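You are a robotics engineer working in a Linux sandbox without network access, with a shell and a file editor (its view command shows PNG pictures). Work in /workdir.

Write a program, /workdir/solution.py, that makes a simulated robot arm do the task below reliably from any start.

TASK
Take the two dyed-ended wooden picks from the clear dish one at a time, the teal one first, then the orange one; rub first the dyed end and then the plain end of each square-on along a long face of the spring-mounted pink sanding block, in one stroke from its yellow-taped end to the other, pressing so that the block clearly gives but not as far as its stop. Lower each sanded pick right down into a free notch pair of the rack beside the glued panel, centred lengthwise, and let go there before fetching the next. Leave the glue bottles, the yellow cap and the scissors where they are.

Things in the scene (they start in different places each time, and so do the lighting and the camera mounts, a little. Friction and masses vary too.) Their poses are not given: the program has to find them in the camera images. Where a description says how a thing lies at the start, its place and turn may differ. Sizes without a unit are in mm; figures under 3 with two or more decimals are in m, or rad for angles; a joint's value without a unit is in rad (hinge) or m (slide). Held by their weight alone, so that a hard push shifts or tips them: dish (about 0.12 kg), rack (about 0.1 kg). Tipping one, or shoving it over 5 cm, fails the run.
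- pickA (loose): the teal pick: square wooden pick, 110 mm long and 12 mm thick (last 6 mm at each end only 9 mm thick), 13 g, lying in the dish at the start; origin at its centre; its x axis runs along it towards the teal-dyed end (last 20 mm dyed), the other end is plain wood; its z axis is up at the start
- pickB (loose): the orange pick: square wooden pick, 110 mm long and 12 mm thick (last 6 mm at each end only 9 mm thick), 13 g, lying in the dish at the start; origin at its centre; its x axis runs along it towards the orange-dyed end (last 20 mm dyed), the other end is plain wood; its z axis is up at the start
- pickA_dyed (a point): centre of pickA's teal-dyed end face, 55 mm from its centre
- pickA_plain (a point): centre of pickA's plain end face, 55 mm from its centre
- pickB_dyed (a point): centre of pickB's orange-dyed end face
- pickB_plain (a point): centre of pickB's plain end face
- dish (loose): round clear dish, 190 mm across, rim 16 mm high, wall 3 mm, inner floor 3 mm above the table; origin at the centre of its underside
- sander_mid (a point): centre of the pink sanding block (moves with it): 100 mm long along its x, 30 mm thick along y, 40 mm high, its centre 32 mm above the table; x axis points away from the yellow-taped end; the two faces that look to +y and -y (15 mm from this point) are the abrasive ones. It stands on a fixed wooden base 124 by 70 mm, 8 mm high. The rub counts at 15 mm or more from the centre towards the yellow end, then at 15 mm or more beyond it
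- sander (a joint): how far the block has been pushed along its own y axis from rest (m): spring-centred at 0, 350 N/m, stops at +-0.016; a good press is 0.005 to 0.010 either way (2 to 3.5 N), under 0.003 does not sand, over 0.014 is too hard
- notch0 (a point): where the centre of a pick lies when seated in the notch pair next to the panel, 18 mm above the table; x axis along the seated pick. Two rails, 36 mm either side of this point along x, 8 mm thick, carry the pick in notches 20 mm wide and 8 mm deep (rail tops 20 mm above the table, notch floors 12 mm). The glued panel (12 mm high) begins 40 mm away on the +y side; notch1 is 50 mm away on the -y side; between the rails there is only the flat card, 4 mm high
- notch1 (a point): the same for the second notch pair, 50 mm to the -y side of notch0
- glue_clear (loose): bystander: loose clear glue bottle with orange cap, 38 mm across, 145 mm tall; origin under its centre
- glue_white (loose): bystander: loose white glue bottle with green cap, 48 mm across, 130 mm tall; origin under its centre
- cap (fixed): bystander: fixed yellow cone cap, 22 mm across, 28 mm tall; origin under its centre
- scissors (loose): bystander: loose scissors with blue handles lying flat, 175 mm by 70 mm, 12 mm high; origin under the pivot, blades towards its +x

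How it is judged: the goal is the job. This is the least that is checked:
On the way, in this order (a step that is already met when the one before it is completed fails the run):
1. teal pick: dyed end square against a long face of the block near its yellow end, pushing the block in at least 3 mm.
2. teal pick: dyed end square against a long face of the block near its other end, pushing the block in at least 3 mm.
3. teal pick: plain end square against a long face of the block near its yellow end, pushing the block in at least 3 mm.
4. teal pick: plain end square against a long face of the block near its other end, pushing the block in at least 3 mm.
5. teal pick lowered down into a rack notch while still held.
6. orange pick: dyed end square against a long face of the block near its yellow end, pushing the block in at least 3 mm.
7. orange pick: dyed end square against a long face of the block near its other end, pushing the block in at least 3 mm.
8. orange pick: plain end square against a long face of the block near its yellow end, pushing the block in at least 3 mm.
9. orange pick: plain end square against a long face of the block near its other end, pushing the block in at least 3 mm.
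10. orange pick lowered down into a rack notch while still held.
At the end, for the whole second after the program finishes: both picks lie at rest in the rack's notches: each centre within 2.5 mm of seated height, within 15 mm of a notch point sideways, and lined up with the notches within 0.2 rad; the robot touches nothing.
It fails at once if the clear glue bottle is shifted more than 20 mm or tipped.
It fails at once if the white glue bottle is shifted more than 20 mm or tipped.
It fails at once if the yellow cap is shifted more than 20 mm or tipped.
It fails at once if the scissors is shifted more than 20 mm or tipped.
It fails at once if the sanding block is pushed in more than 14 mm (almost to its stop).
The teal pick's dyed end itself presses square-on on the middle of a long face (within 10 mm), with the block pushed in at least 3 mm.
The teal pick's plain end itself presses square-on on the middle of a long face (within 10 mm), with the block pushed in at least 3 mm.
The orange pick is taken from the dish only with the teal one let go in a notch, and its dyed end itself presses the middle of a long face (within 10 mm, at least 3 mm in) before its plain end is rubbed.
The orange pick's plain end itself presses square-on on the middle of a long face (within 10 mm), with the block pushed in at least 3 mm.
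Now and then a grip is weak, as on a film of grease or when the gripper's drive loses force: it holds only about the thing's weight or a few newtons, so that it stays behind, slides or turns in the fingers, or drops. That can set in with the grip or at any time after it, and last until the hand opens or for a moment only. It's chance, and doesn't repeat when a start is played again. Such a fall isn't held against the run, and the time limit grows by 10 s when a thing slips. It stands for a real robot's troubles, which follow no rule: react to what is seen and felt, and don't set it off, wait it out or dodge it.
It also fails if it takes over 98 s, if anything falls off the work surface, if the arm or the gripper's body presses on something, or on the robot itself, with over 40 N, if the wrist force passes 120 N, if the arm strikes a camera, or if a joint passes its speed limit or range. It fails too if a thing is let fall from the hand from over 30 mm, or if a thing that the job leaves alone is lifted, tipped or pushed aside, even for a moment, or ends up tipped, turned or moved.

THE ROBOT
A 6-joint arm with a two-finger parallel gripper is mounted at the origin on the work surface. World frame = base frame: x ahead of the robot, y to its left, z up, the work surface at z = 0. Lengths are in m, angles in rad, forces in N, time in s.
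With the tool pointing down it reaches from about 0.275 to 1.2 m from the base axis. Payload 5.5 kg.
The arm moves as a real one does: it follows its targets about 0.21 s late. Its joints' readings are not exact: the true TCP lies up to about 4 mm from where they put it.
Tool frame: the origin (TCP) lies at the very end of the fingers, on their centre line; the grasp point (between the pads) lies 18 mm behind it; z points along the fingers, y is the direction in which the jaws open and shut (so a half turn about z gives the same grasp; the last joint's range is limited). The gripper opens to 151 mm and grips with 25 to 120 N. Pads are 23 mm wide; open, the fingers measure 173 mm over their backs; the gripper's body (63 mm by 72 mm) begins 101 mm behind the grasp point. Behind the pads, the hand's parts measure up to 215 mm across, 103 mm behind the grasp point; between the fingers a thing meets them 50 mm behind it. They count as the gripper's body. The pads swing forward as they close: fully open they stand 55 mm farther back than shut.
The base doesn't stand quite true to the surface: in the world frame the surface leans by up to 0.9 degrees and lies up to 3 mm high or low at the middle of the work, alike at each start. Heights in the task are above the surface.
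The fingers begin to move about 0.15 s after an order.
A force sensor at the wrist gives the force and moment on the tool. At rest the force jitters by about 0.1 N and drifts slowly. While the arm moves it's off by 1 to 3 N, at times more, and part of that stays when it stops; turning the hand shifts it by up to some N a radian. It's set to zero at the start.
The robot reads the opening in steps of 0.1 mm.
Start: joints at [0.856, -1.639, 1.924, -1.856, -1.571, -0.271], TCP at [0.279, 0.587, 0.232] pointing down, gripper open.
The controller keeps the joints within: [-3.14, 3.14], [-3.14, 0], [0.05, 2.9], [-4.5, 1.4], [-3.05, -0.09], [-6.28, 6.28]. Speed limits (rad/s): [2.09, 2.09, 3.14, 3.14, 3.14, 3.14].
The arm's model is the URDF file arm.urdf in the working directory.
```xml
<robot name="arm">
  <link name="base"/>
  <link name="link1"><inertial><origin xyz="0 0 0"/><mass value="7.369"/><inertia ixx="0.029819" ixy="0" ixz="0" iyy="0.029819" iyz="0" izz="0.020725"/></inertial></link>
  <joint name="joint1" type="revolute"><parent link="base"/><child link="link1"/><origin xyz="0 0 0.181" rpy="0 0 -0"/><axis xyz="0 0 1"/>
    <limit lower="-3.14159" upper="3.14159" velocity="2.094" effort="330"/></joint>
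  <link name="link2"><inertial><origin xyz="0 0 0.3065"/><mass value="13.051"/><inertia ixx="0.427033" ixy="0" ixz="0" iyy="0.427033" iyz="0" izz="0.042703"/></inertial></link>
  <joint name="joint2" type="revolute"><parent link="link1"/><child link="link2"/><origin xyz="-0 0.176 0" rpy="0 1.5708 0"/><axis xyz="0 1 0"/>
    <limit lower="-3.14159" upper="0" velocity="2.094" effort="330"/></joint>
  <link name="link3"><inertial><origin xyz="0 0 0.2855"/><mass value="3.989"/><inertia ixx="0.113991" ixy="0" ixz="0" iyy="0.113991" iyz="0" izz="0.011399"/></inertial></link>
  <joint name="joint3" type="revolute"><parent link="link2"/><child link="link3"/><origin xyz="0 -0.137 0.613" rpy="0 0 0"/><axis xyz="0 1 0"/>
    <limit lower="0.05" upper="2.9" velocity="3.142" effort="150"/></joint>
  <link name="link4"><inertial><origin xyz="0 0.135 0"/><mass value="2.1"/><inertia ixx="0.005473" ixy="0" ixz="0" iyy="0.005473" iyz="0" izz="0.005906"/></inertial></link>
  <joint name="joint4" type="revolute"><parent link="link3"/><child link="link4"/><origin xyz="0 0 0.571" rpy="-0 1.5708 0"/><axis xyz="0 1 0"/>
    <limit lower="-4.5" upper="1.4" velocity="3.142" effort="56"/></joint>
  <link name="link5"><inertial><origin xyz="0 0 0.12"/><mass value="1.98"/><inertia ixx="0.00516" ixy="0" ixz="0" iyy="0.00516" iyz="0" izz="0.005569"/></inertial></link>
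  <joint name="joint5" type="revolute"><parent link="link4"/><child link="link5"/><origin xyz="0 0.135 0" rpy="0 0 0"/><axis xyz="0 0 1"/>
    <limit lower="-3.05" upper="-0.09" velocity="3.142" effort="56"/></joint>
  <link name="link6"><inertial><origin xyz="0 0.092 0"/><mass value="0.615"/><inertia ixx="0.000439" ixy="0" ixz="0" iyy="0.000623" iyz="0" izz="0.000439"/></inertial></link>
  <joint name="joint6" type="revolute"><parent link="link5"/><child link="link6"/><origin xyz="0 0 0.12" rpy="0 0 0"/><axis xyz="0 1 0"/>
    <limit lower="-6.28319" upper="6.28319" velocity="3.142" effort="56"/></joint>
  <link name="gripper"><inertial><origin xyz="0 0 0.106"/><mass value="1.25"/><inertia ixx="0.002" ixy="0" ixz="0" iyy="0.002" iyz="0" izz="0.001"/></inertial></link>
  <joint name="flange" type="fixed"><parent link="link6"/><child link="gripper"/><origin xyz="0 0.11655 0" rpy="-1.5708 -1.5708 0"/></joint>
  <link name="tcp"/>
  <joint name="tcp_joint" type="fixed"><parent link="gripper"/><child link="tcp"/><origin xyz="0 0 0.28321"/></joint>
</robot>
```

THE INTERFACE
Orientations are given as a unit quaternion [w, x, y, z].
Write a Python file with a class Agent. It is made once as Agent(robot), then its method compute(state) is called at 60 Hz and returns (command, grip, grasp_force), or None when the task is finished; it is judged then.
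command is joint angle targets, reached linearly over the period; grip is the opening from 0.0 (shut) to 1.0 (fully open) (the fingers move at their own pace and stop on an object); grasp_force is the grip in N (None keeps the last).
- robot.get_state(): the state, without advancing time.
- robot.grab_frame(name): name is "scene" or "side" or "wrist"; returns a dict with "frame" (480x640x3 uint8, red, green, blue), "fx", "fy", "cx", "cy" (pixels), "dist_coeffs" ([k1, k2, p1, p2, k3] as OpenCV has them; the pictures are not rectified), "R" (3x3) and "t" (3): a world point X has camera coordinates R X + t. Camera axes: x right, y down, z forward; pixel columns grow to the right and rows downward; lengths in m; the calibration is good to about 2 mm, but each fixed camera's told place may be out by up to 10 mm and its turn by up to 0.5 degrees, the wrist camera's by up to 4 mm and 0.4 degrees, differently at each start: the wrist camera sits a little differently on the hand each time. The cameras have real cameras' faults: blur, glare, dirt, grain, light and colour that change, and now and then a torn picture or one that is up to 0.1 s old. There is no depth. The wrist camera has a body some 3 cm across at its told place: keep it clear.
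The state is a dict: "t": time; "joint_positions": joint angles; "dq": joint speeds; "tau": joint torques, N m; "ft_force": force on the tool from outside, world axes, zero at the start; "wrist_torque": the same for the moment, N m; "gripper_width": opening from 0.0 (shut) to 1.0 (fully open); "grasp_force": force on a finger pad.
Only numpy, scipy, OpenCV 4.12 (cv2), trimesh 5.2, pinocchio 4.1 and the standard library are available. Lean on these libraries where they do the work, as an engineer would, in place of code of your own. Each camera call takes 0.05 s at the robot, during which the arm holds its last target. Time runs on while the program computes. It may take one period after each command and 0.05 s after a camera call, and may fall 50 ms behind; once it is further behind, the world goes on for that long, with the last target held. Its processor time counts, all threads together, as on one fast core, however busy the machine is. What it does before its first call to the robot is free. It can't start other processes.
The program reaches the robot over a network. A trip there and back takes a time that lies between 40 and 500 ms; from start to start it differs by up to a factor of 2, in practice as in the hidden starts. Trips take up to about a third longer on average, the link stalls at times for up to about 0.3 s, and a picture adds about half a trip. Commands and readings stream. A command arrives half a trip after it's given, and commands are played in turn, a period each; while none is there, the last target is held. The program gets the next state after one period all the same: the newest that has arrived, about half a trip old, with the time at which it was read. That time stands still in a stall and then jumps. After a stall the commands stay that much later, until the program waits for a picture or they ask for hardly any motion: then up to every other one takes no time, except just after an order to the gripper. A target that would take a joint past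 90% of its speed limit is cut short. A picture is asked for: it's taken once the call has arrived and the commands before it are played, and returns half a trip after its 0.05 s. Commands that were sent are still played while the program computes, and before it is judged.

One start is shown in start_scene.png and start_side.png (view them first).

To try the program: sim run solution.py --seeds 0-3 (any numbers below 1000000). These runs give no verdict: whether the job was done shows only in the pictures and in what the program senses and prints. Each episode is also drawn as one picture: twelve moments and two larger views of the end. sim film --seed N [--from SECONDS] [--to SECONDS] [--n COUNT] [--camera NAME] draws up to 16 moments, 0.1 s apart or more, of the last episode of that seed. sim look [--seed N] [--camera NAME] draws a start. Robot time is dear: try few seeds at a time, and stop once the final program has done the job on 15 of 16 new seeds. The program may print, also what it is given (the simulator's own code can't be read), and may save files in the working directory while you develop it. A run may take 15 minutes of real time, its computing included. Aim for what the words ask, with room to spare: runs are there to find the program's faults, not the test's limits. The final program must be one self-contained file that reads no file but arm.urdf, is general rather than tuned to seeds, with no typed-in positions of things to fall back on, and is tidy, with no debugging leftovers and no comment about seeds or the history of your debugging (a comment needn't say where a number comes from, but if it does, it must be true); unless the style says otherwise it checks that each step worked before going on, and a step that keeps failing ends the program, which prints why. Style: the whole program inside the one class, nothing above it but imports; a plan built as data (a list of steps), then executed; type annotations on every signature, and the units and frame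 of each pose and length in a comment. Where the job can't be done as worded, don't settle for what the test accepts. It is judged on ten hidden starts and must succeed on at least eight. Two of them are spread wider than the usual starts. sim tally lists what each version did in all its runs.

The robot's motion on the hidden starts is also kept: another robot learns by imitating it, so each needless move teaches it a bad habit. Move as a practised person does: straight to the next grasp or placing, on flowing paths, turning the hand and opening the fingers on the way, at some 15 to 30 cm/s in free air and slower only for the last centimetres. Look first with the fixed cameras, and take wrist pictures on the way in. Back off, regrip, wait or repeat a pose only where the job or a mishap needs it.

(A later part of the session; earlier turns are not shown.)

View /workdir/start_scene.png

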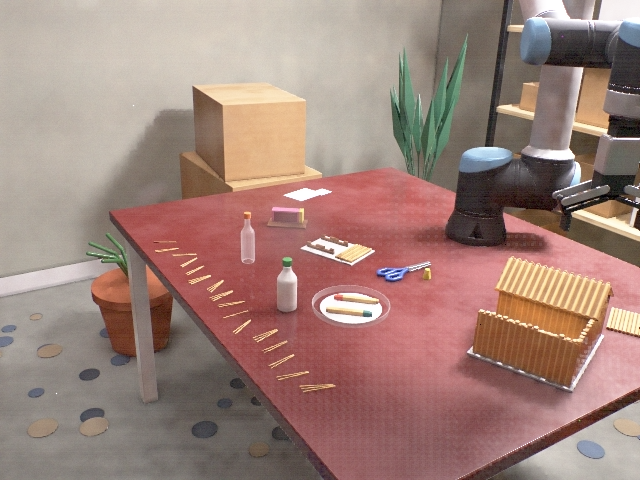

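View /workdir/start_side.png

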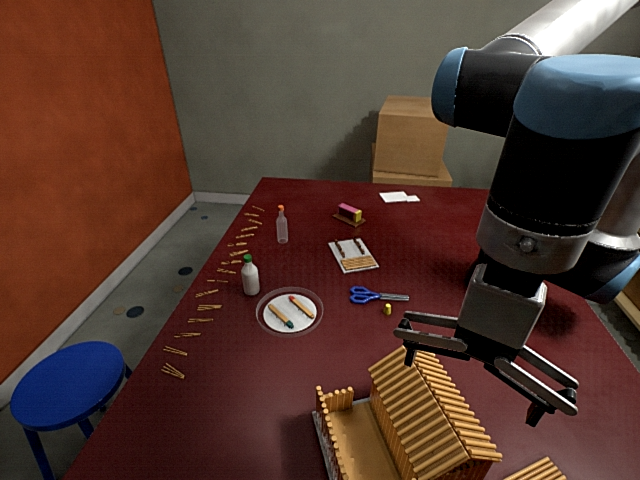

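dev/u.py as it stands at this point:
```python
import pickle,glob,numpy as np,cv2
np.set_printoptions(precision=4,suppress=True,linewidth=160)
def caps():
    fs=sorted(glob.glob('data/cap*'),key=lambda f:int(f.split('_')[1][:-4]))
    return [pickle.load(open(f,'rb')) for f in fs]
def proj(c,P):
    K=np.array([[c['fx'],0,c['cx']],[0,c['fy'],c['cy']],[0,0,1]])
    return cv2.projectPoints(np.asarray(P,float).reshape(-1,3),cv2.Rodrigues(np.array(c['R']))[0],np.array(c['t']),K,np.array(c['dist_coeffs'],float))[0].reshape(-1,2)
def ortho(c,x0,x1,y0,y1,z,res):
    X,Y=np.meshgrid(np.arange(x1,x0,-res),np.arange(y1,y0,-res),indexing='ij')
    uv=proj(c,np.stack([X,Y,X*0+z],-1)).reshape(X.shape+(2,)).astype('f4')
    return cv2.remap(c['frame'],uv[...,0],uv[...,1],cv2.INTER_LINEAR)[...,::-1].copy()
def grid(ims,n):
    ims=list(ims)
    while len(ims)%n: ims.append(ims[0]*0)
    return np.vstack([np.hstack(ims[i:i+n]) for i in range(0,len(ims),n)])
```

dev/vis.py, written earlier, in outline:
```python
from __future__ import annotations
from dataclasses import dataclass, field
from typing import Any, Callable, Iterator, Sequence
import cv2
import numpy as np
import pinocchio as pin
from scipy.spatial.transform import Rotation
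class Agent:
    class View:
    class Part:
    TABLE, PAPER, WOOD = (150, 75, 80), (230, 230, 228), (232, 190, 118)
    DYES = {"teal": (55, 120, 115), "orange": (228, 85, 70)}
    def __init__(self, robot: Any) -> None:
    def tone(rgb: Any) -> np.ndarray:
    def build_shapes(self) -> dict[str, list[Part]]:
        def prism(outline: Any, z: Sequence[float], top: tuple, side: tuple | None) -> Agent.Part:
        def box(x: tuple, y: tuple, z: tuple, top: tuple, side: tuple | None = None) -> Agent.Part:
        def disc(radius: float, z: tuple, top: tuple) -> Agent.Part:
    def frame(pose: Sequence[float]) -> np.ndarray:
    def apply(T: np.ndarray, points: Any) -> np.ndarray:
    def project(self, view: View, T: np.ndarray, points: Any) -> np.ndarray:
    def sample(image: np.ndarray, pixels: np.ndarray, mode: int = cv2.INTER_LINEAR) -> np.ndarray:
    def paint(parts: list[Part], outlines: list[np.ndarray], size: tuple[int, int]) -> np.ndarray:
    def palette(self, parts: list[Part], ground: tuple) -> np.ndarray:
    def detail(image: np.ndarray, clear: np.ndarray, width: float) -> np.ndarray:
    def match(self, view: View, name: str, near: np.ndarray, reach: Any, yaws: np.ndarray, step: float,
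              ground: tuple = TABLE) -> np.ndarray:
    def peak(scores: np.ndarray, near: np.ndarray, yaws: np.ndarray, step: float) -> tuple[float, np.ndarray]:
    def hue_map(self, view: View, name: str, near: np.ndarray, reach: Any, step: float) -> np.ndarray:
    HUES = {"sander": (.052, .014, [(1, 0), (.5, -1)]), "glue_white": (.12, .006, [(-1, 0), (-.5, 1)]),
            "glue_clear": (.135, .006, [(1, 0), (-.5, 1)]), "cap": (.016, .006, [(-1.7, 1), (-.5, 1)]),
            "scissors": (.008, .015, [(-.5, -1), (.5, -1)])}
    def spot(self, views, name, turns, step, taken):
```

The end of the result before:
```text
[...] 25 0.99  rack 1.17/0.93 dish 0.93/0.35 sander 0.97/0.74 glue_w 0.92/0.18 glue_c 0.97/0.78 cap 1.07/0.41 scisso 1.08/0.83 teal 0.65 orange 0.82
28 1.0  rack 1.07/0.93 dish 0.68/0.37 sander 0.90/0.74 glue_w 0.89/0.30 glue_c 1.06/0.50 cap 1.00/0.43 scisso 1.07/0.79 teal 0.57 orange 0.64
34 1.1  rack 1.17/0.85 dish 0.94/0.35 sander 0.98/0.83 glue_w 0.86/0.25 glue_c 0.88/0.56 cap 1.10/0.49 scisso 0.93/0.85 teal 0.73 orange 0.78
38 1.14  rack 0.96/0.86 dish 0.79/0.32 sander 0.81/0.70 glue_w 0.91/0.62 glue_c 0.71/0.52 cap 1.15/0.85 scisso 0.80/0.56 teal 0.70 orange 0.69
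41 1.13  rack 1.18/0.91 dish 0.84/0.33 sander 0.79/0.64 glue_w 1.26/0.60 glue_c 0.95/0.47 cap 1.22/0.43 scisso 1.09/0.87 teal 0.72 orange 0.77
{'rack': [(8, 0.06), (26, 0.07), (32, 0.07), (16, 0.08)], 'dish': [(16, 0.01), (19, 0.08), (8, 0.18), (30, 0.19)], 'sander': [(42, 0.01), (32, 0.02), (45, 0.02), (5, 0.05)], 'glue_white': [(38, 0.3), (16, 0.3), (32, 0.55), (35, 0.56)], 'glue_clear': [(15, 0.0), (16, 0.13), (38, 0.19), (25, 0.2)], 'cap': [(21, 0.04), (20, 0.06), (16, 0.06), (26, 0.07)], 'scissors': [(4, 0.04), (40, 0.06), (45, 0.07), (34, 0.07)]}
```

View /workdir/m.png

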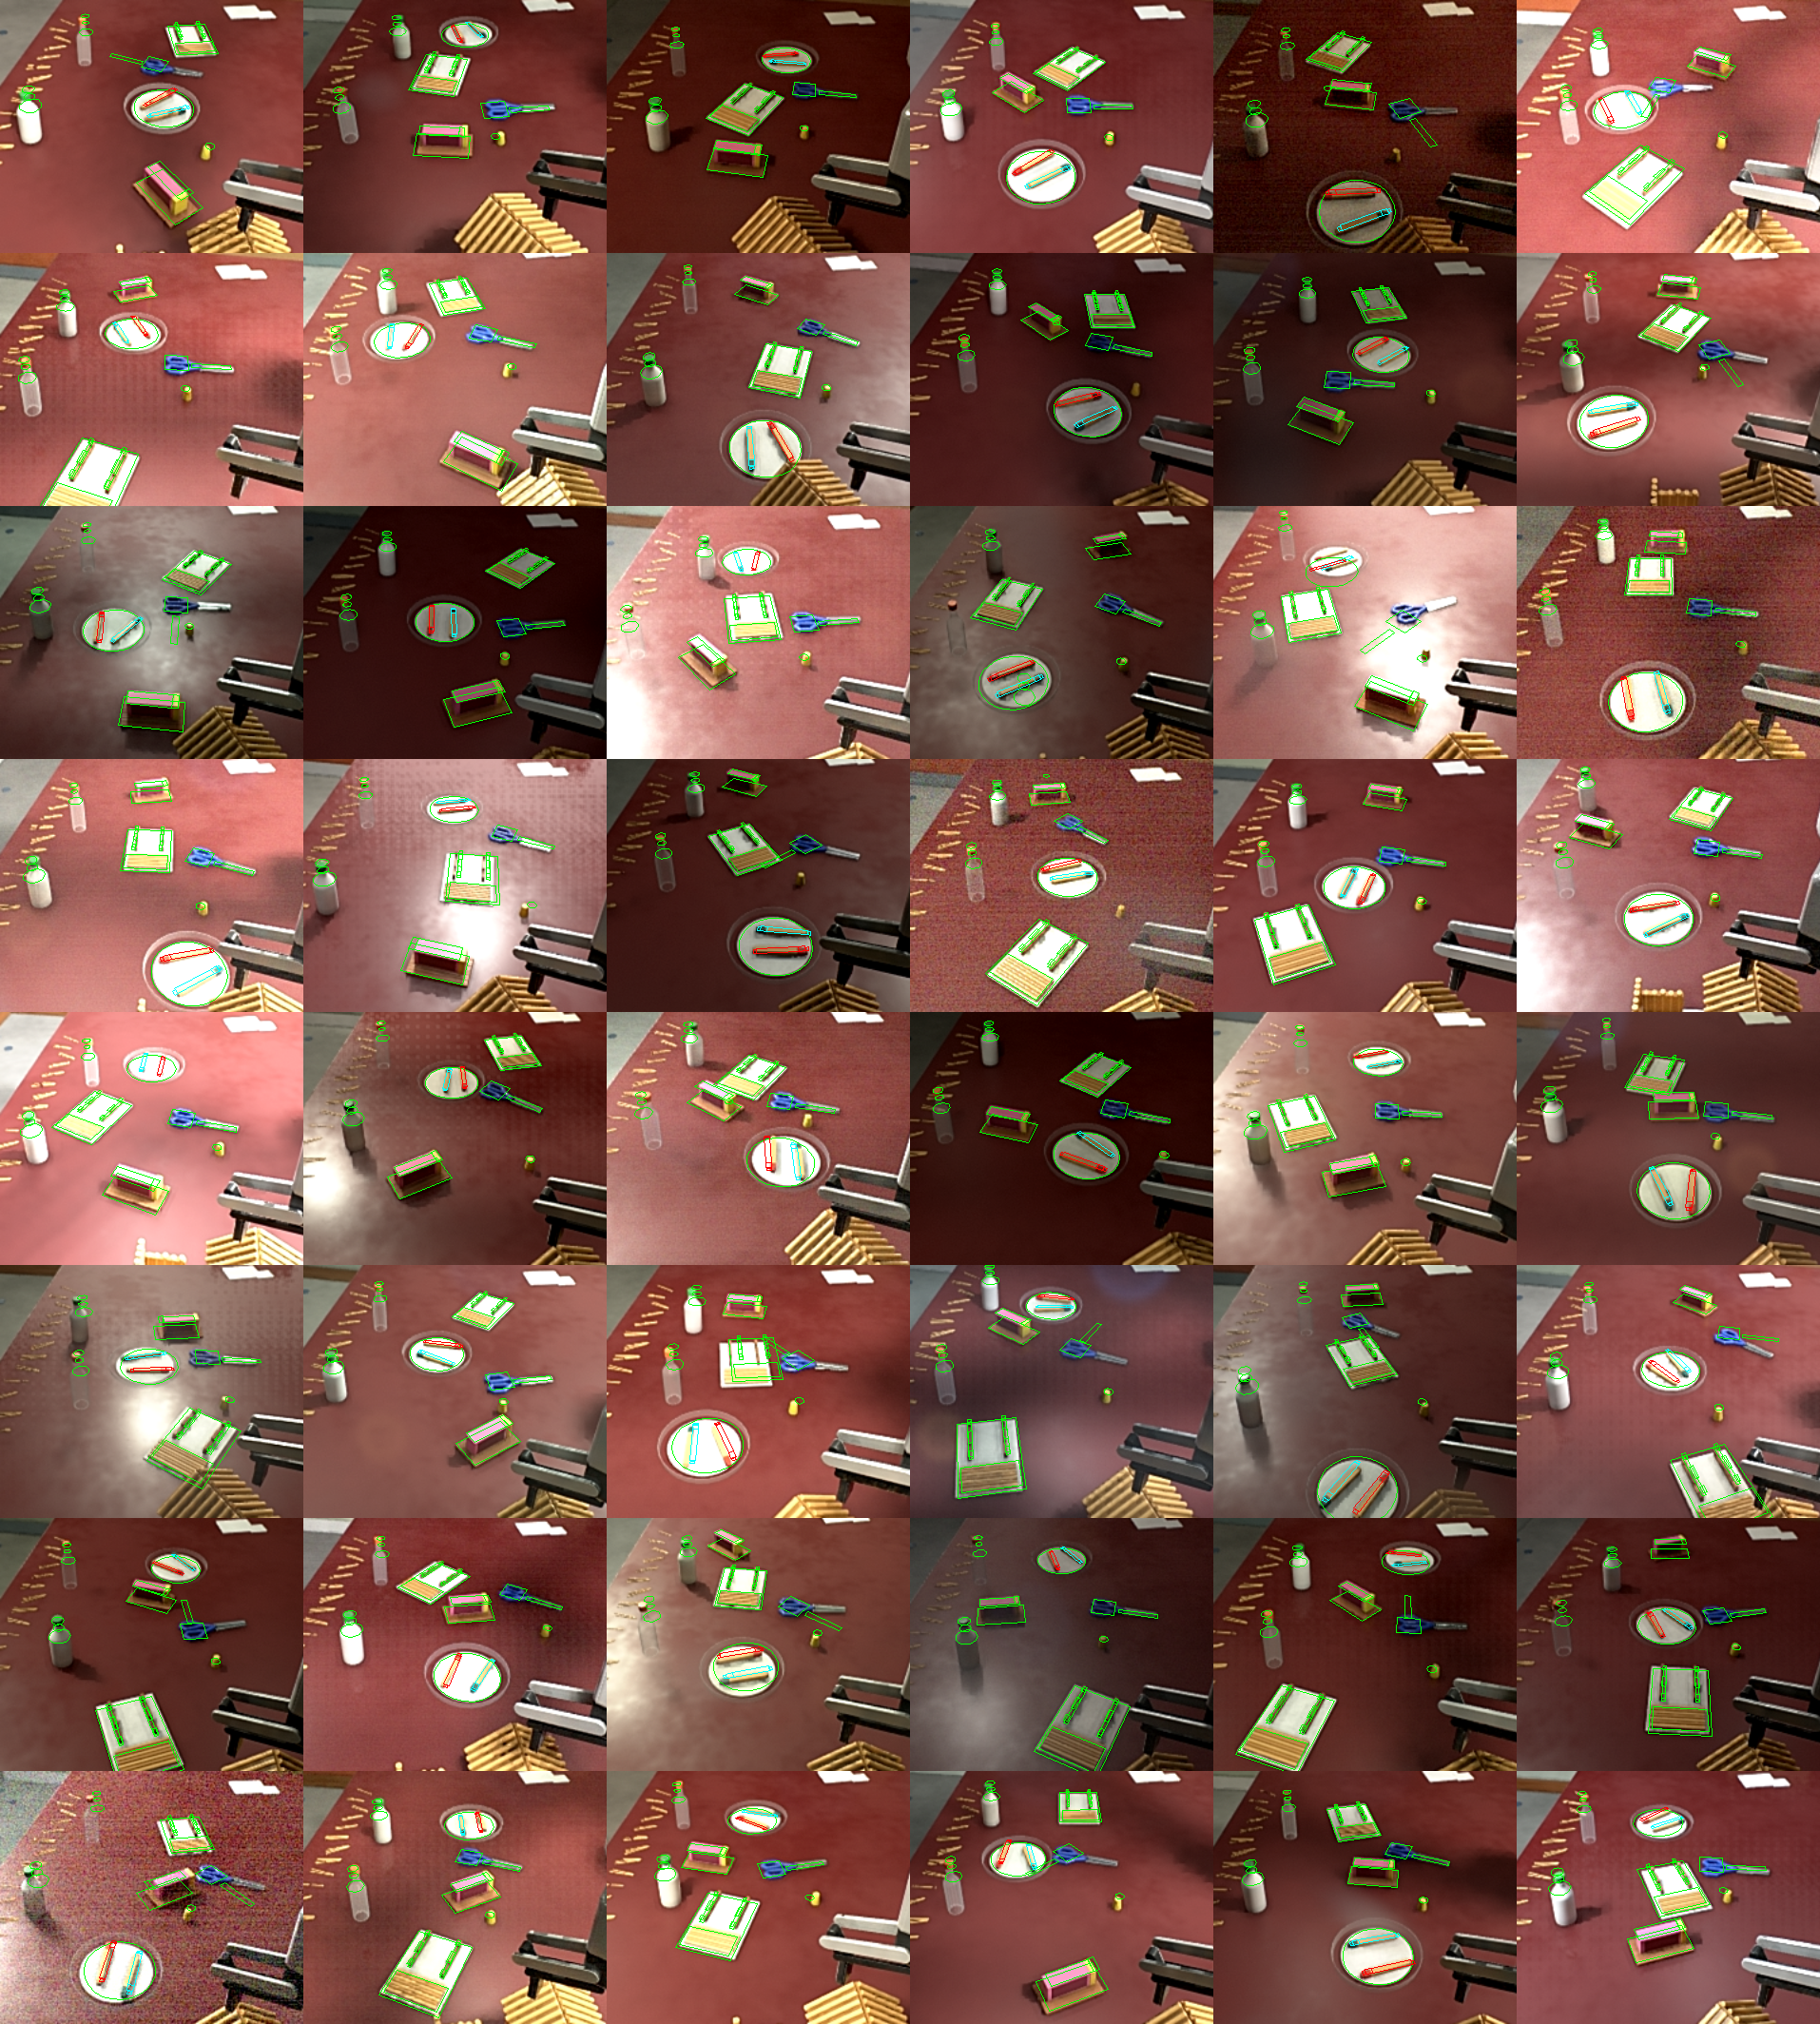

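```bash
cd /workdir; cat >> dev/vis.py <<'E'

    def outline(self, view: View, name: str, T: np.ndarray, ground: tuple | None) -> Edges:
        """The edges that the thing shows from the frame T (4x4, m) on that ground (None: unknown)."""
        parts = self.shapes[name]
        pixels = [self.project(view, T, part.corners) for part in parts]
        origin = np.floor(np.vstack(pixels).min(0)) - 3
        size = np.int32(np.minimum(np.vstack(pixels).max(0) - origin + 4, 700) * 3)
        labels = self.paint(parts, [3 * (p - origin) for p in pixels], size[::-1])
        points, along, owner = [], [], []
        for i, part in enumerate(parts):
            rings = (cv2.convexHull(np.float32(pixels[i]), returnPoints=False).ravel(), np.arange(len(part.corners) // 2))
            for a, b in {tuple(sorted(pair)) for ring in rings for pair in zip(ring, np.roll(ring, 1))}:
                count = int(np.linalg.norm(pixels[i][a] - pixels[i][b]) / 3.5)
                line = part.corners[b] - part.corners[a]
                points += list(part.corners[a] + np.outer((np.arange(count) + 1) / (count + 1), line))
                along += [line / np.linalg.norm(line)] * count
                owner += [i] * count
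        points, along = np.array(points), np.array(along)
        centre, normal = self.across(view, T, points, along)
        before, after = (self.sample(labels, 3 * (centre + s * normal - origin), cv2.INTER_NEAREST).astype(int) for s in (-0.8, 0.8))
        palette = self.palette(parts, ground or self.TABLE)
        change = palette[after] - palette[before]
        keep = (((before - 1) // 2 == owner) | ((after - 1) // 2 == owner)) & (np.linalg.norm(change, axis=1) > 0.1)
        if ground is None:
            change[(before == 0) | (after == 0)] = 0
        keep &= self.sample(view.clear, centre, cv2.INTER_NEAREST) > 0
        return self.Edges(points[keep], along[keep], change[keep])

    @dataclass
    class Edges:
        """Points on a thing's visible edges."""
        points: np.ndarray  # m, thing's frame
        along: np.ndarray  # unit vectors along the edges, thing's frame
        change: np.ndarray  # change of tone across each edge in the picture; zero if unknown

    def across(self, view: View, T: np.ndarray, points: np.ndarray, along: np.ndarray) -> tuple[np.ndarray, np.ndarray]:
        """Pixels of edge points (m, in the frame T) and the edges' unit normals in the picture."""
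        centre = self.project(view, T, points)
        normal = (self.project(view, T, points + 1e-4 * along) - centre) @ [[0, 1], [-1, 0]]
        return centre, normal / np.linalg.norm(normal, axis=1, keepdims=True)

    def contrast(self, view: View, edges: Edges, centre: np.ndarray, normal: np.ndarray, shifts: np.ndarray) -> np.ndarray:
        """Edge strength [point, shift] at shifts (px) along the normals."""
        steps = np.stack([shifts - 0.8, shifts + 0.8], 1)[None, :, :, None, None] * normal[:, None, None, None]
        spread = np.array([-1, 0, 1])[:, None] * (normal @ [[0, 1], [-1, 0]])[:, None, None, None]
        tones = self.sample(view.colour, centre[:, None, None, None] + steps + spread).mean(3)
        step = tones[:, :, 1] - tones[:, :, 0]
        size = np.linalg.norm(edges.change, axis=1, keepdims=True)
        signed = np.einsum("nsc,nc->ns", step, edges.change / np.maximum(size, 1e-6))
        return np.where(size > 0, np.maximum(signed, 0), np.linalg.norm(step, axis=2))

    def fit(self, views: list[View], edges: list[Edges], place: Callable[[np.ndarray], np.ndarray],
            prior: np.ndarray, spread: Sequence[float], start: np.ndarray, ranges: Sequence[float]) -> tuple[np.ndarray, float]:
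        """Parameters for which the frame place(parameters) lays the edges on the pictures; share that fit."""
        x, spread = start.copy(), np.array(spread)
        for reach in ranges:
            shifts, seen = np.arange(-reach - 1, reach + 1.1, 0.5), []
            for view, edge in zip(views, edges):
                centre, normal = self.across(view, place(x), edge.points, edge.along)
                strength = self.contrast(view, edge, centre, normal, shifts)
                best = (strength * np.exp(-0.5 * (shifts / (1.5 * reach)) ** 2))[:, 2:-2].argmax(1) + 2
                near = strength * (np.abs(shifts - shifts[best, None]) <= 1)
                near = np.maximum(near - 0.6 * near.max(1, keepdims=True), 0) + 1e-9
                shift = (near * shifts).sum(1) / near.sum(1)
                weight = np.clip((strength[np.arange(len(best)), best] - 0.02) / 0.08, 0, 1)
                seen.append((centre + shift[:, None] * normal, normal, weight))

            def misses(p: np.ndarray) -> np.ndarray:
                T = place(p)
                return np.concatenate([((self.project(v, T, e.points) - pixels) * normal).sum(1)
                                       for v, e, (pixels, normal, _) in zip(views, edges, seen)])

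            weight, miss, dx = np.concatenate([s[2] for s in seen]), misses(x), np.zeros(len(x))
            J = np.stack([(misses(x + d) - miss) * 100 for d in np.diag(spread / 100)], 1)
            for scale in np.geomspace(reach, max(0.6, reach / 4), 5):
                W = J.T * (weight / (1 + ((miss + J @ dx) / scale) ** 2) ** 2)
                dx = -np.linalg.solve(W @ J + np.eye(len(x)), W @ miss + (x - prior) / spread)
            x, miss = x + dx * spread, miss + J @ dx
        self.dbg = (miss, weight, seen)
        return x, float(np.mean((np.abs(miss) < 1.2) & (weight > 0.25)))
E
cat > dev/t2.py <<'E'
from u import *
from vis import Agent
import pinocchio as pin
A=Agent(None);C=caps()
m=pin.buildModelFromUrdf('arm.urdf');d=m.createData()
pin.framesForwardKinematics(m,d,np.array(C[0]['st']['joint_positions']));T=d.oMf[m.getFrameId('tcp')].homogeneous
V=[A.make_view(o['wrist']) for o in C]; M=V[0].T@T; print(M)
K=V[0].K
ims=[cv2.undistort(o['wrist']['frame'],K,np.array(o['wrist']['dist_coeffs'])) for o in C]
med=np.median(ims,0).astype('u1')
im=cv2.resize(med[270:420,:,::-1],None,fx=6,fy=6,interpolation=cv2.INTER_CUBIC)
for u in range(0,640,20):
    cv2.line(im,(u*6+3,0),(u*6+3,900),(0,255,0),1); cv2.putText(im,str(u),(u*6+5,15),0,.5,(0,255,255))
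for v in range(280,420,20):
    cv2.line(im,(0,(v-270)*6+3),(3840,(v-270)*6+3),(0,255,0),1); cv2.putText(im,str(v),(1800,(v-270)*6),0,.5,(0,255,255))
cv2.imwrite('m.png',np.vstack([im[:,:1920],im[:,1500:3420]]))
E
OMP_NUM_THREADS=1 python dev/t2.py
```

View /workdir/m.png

```text
[[-0.0011  1.     -0.0006 -0.0241]
 [-0.9473 -0.0013 -0.3202  0.0114]
 [-0.3202  0.0002  0.9473  0.24  ]
 [ 0.      0.      0.      1.    ]]
```

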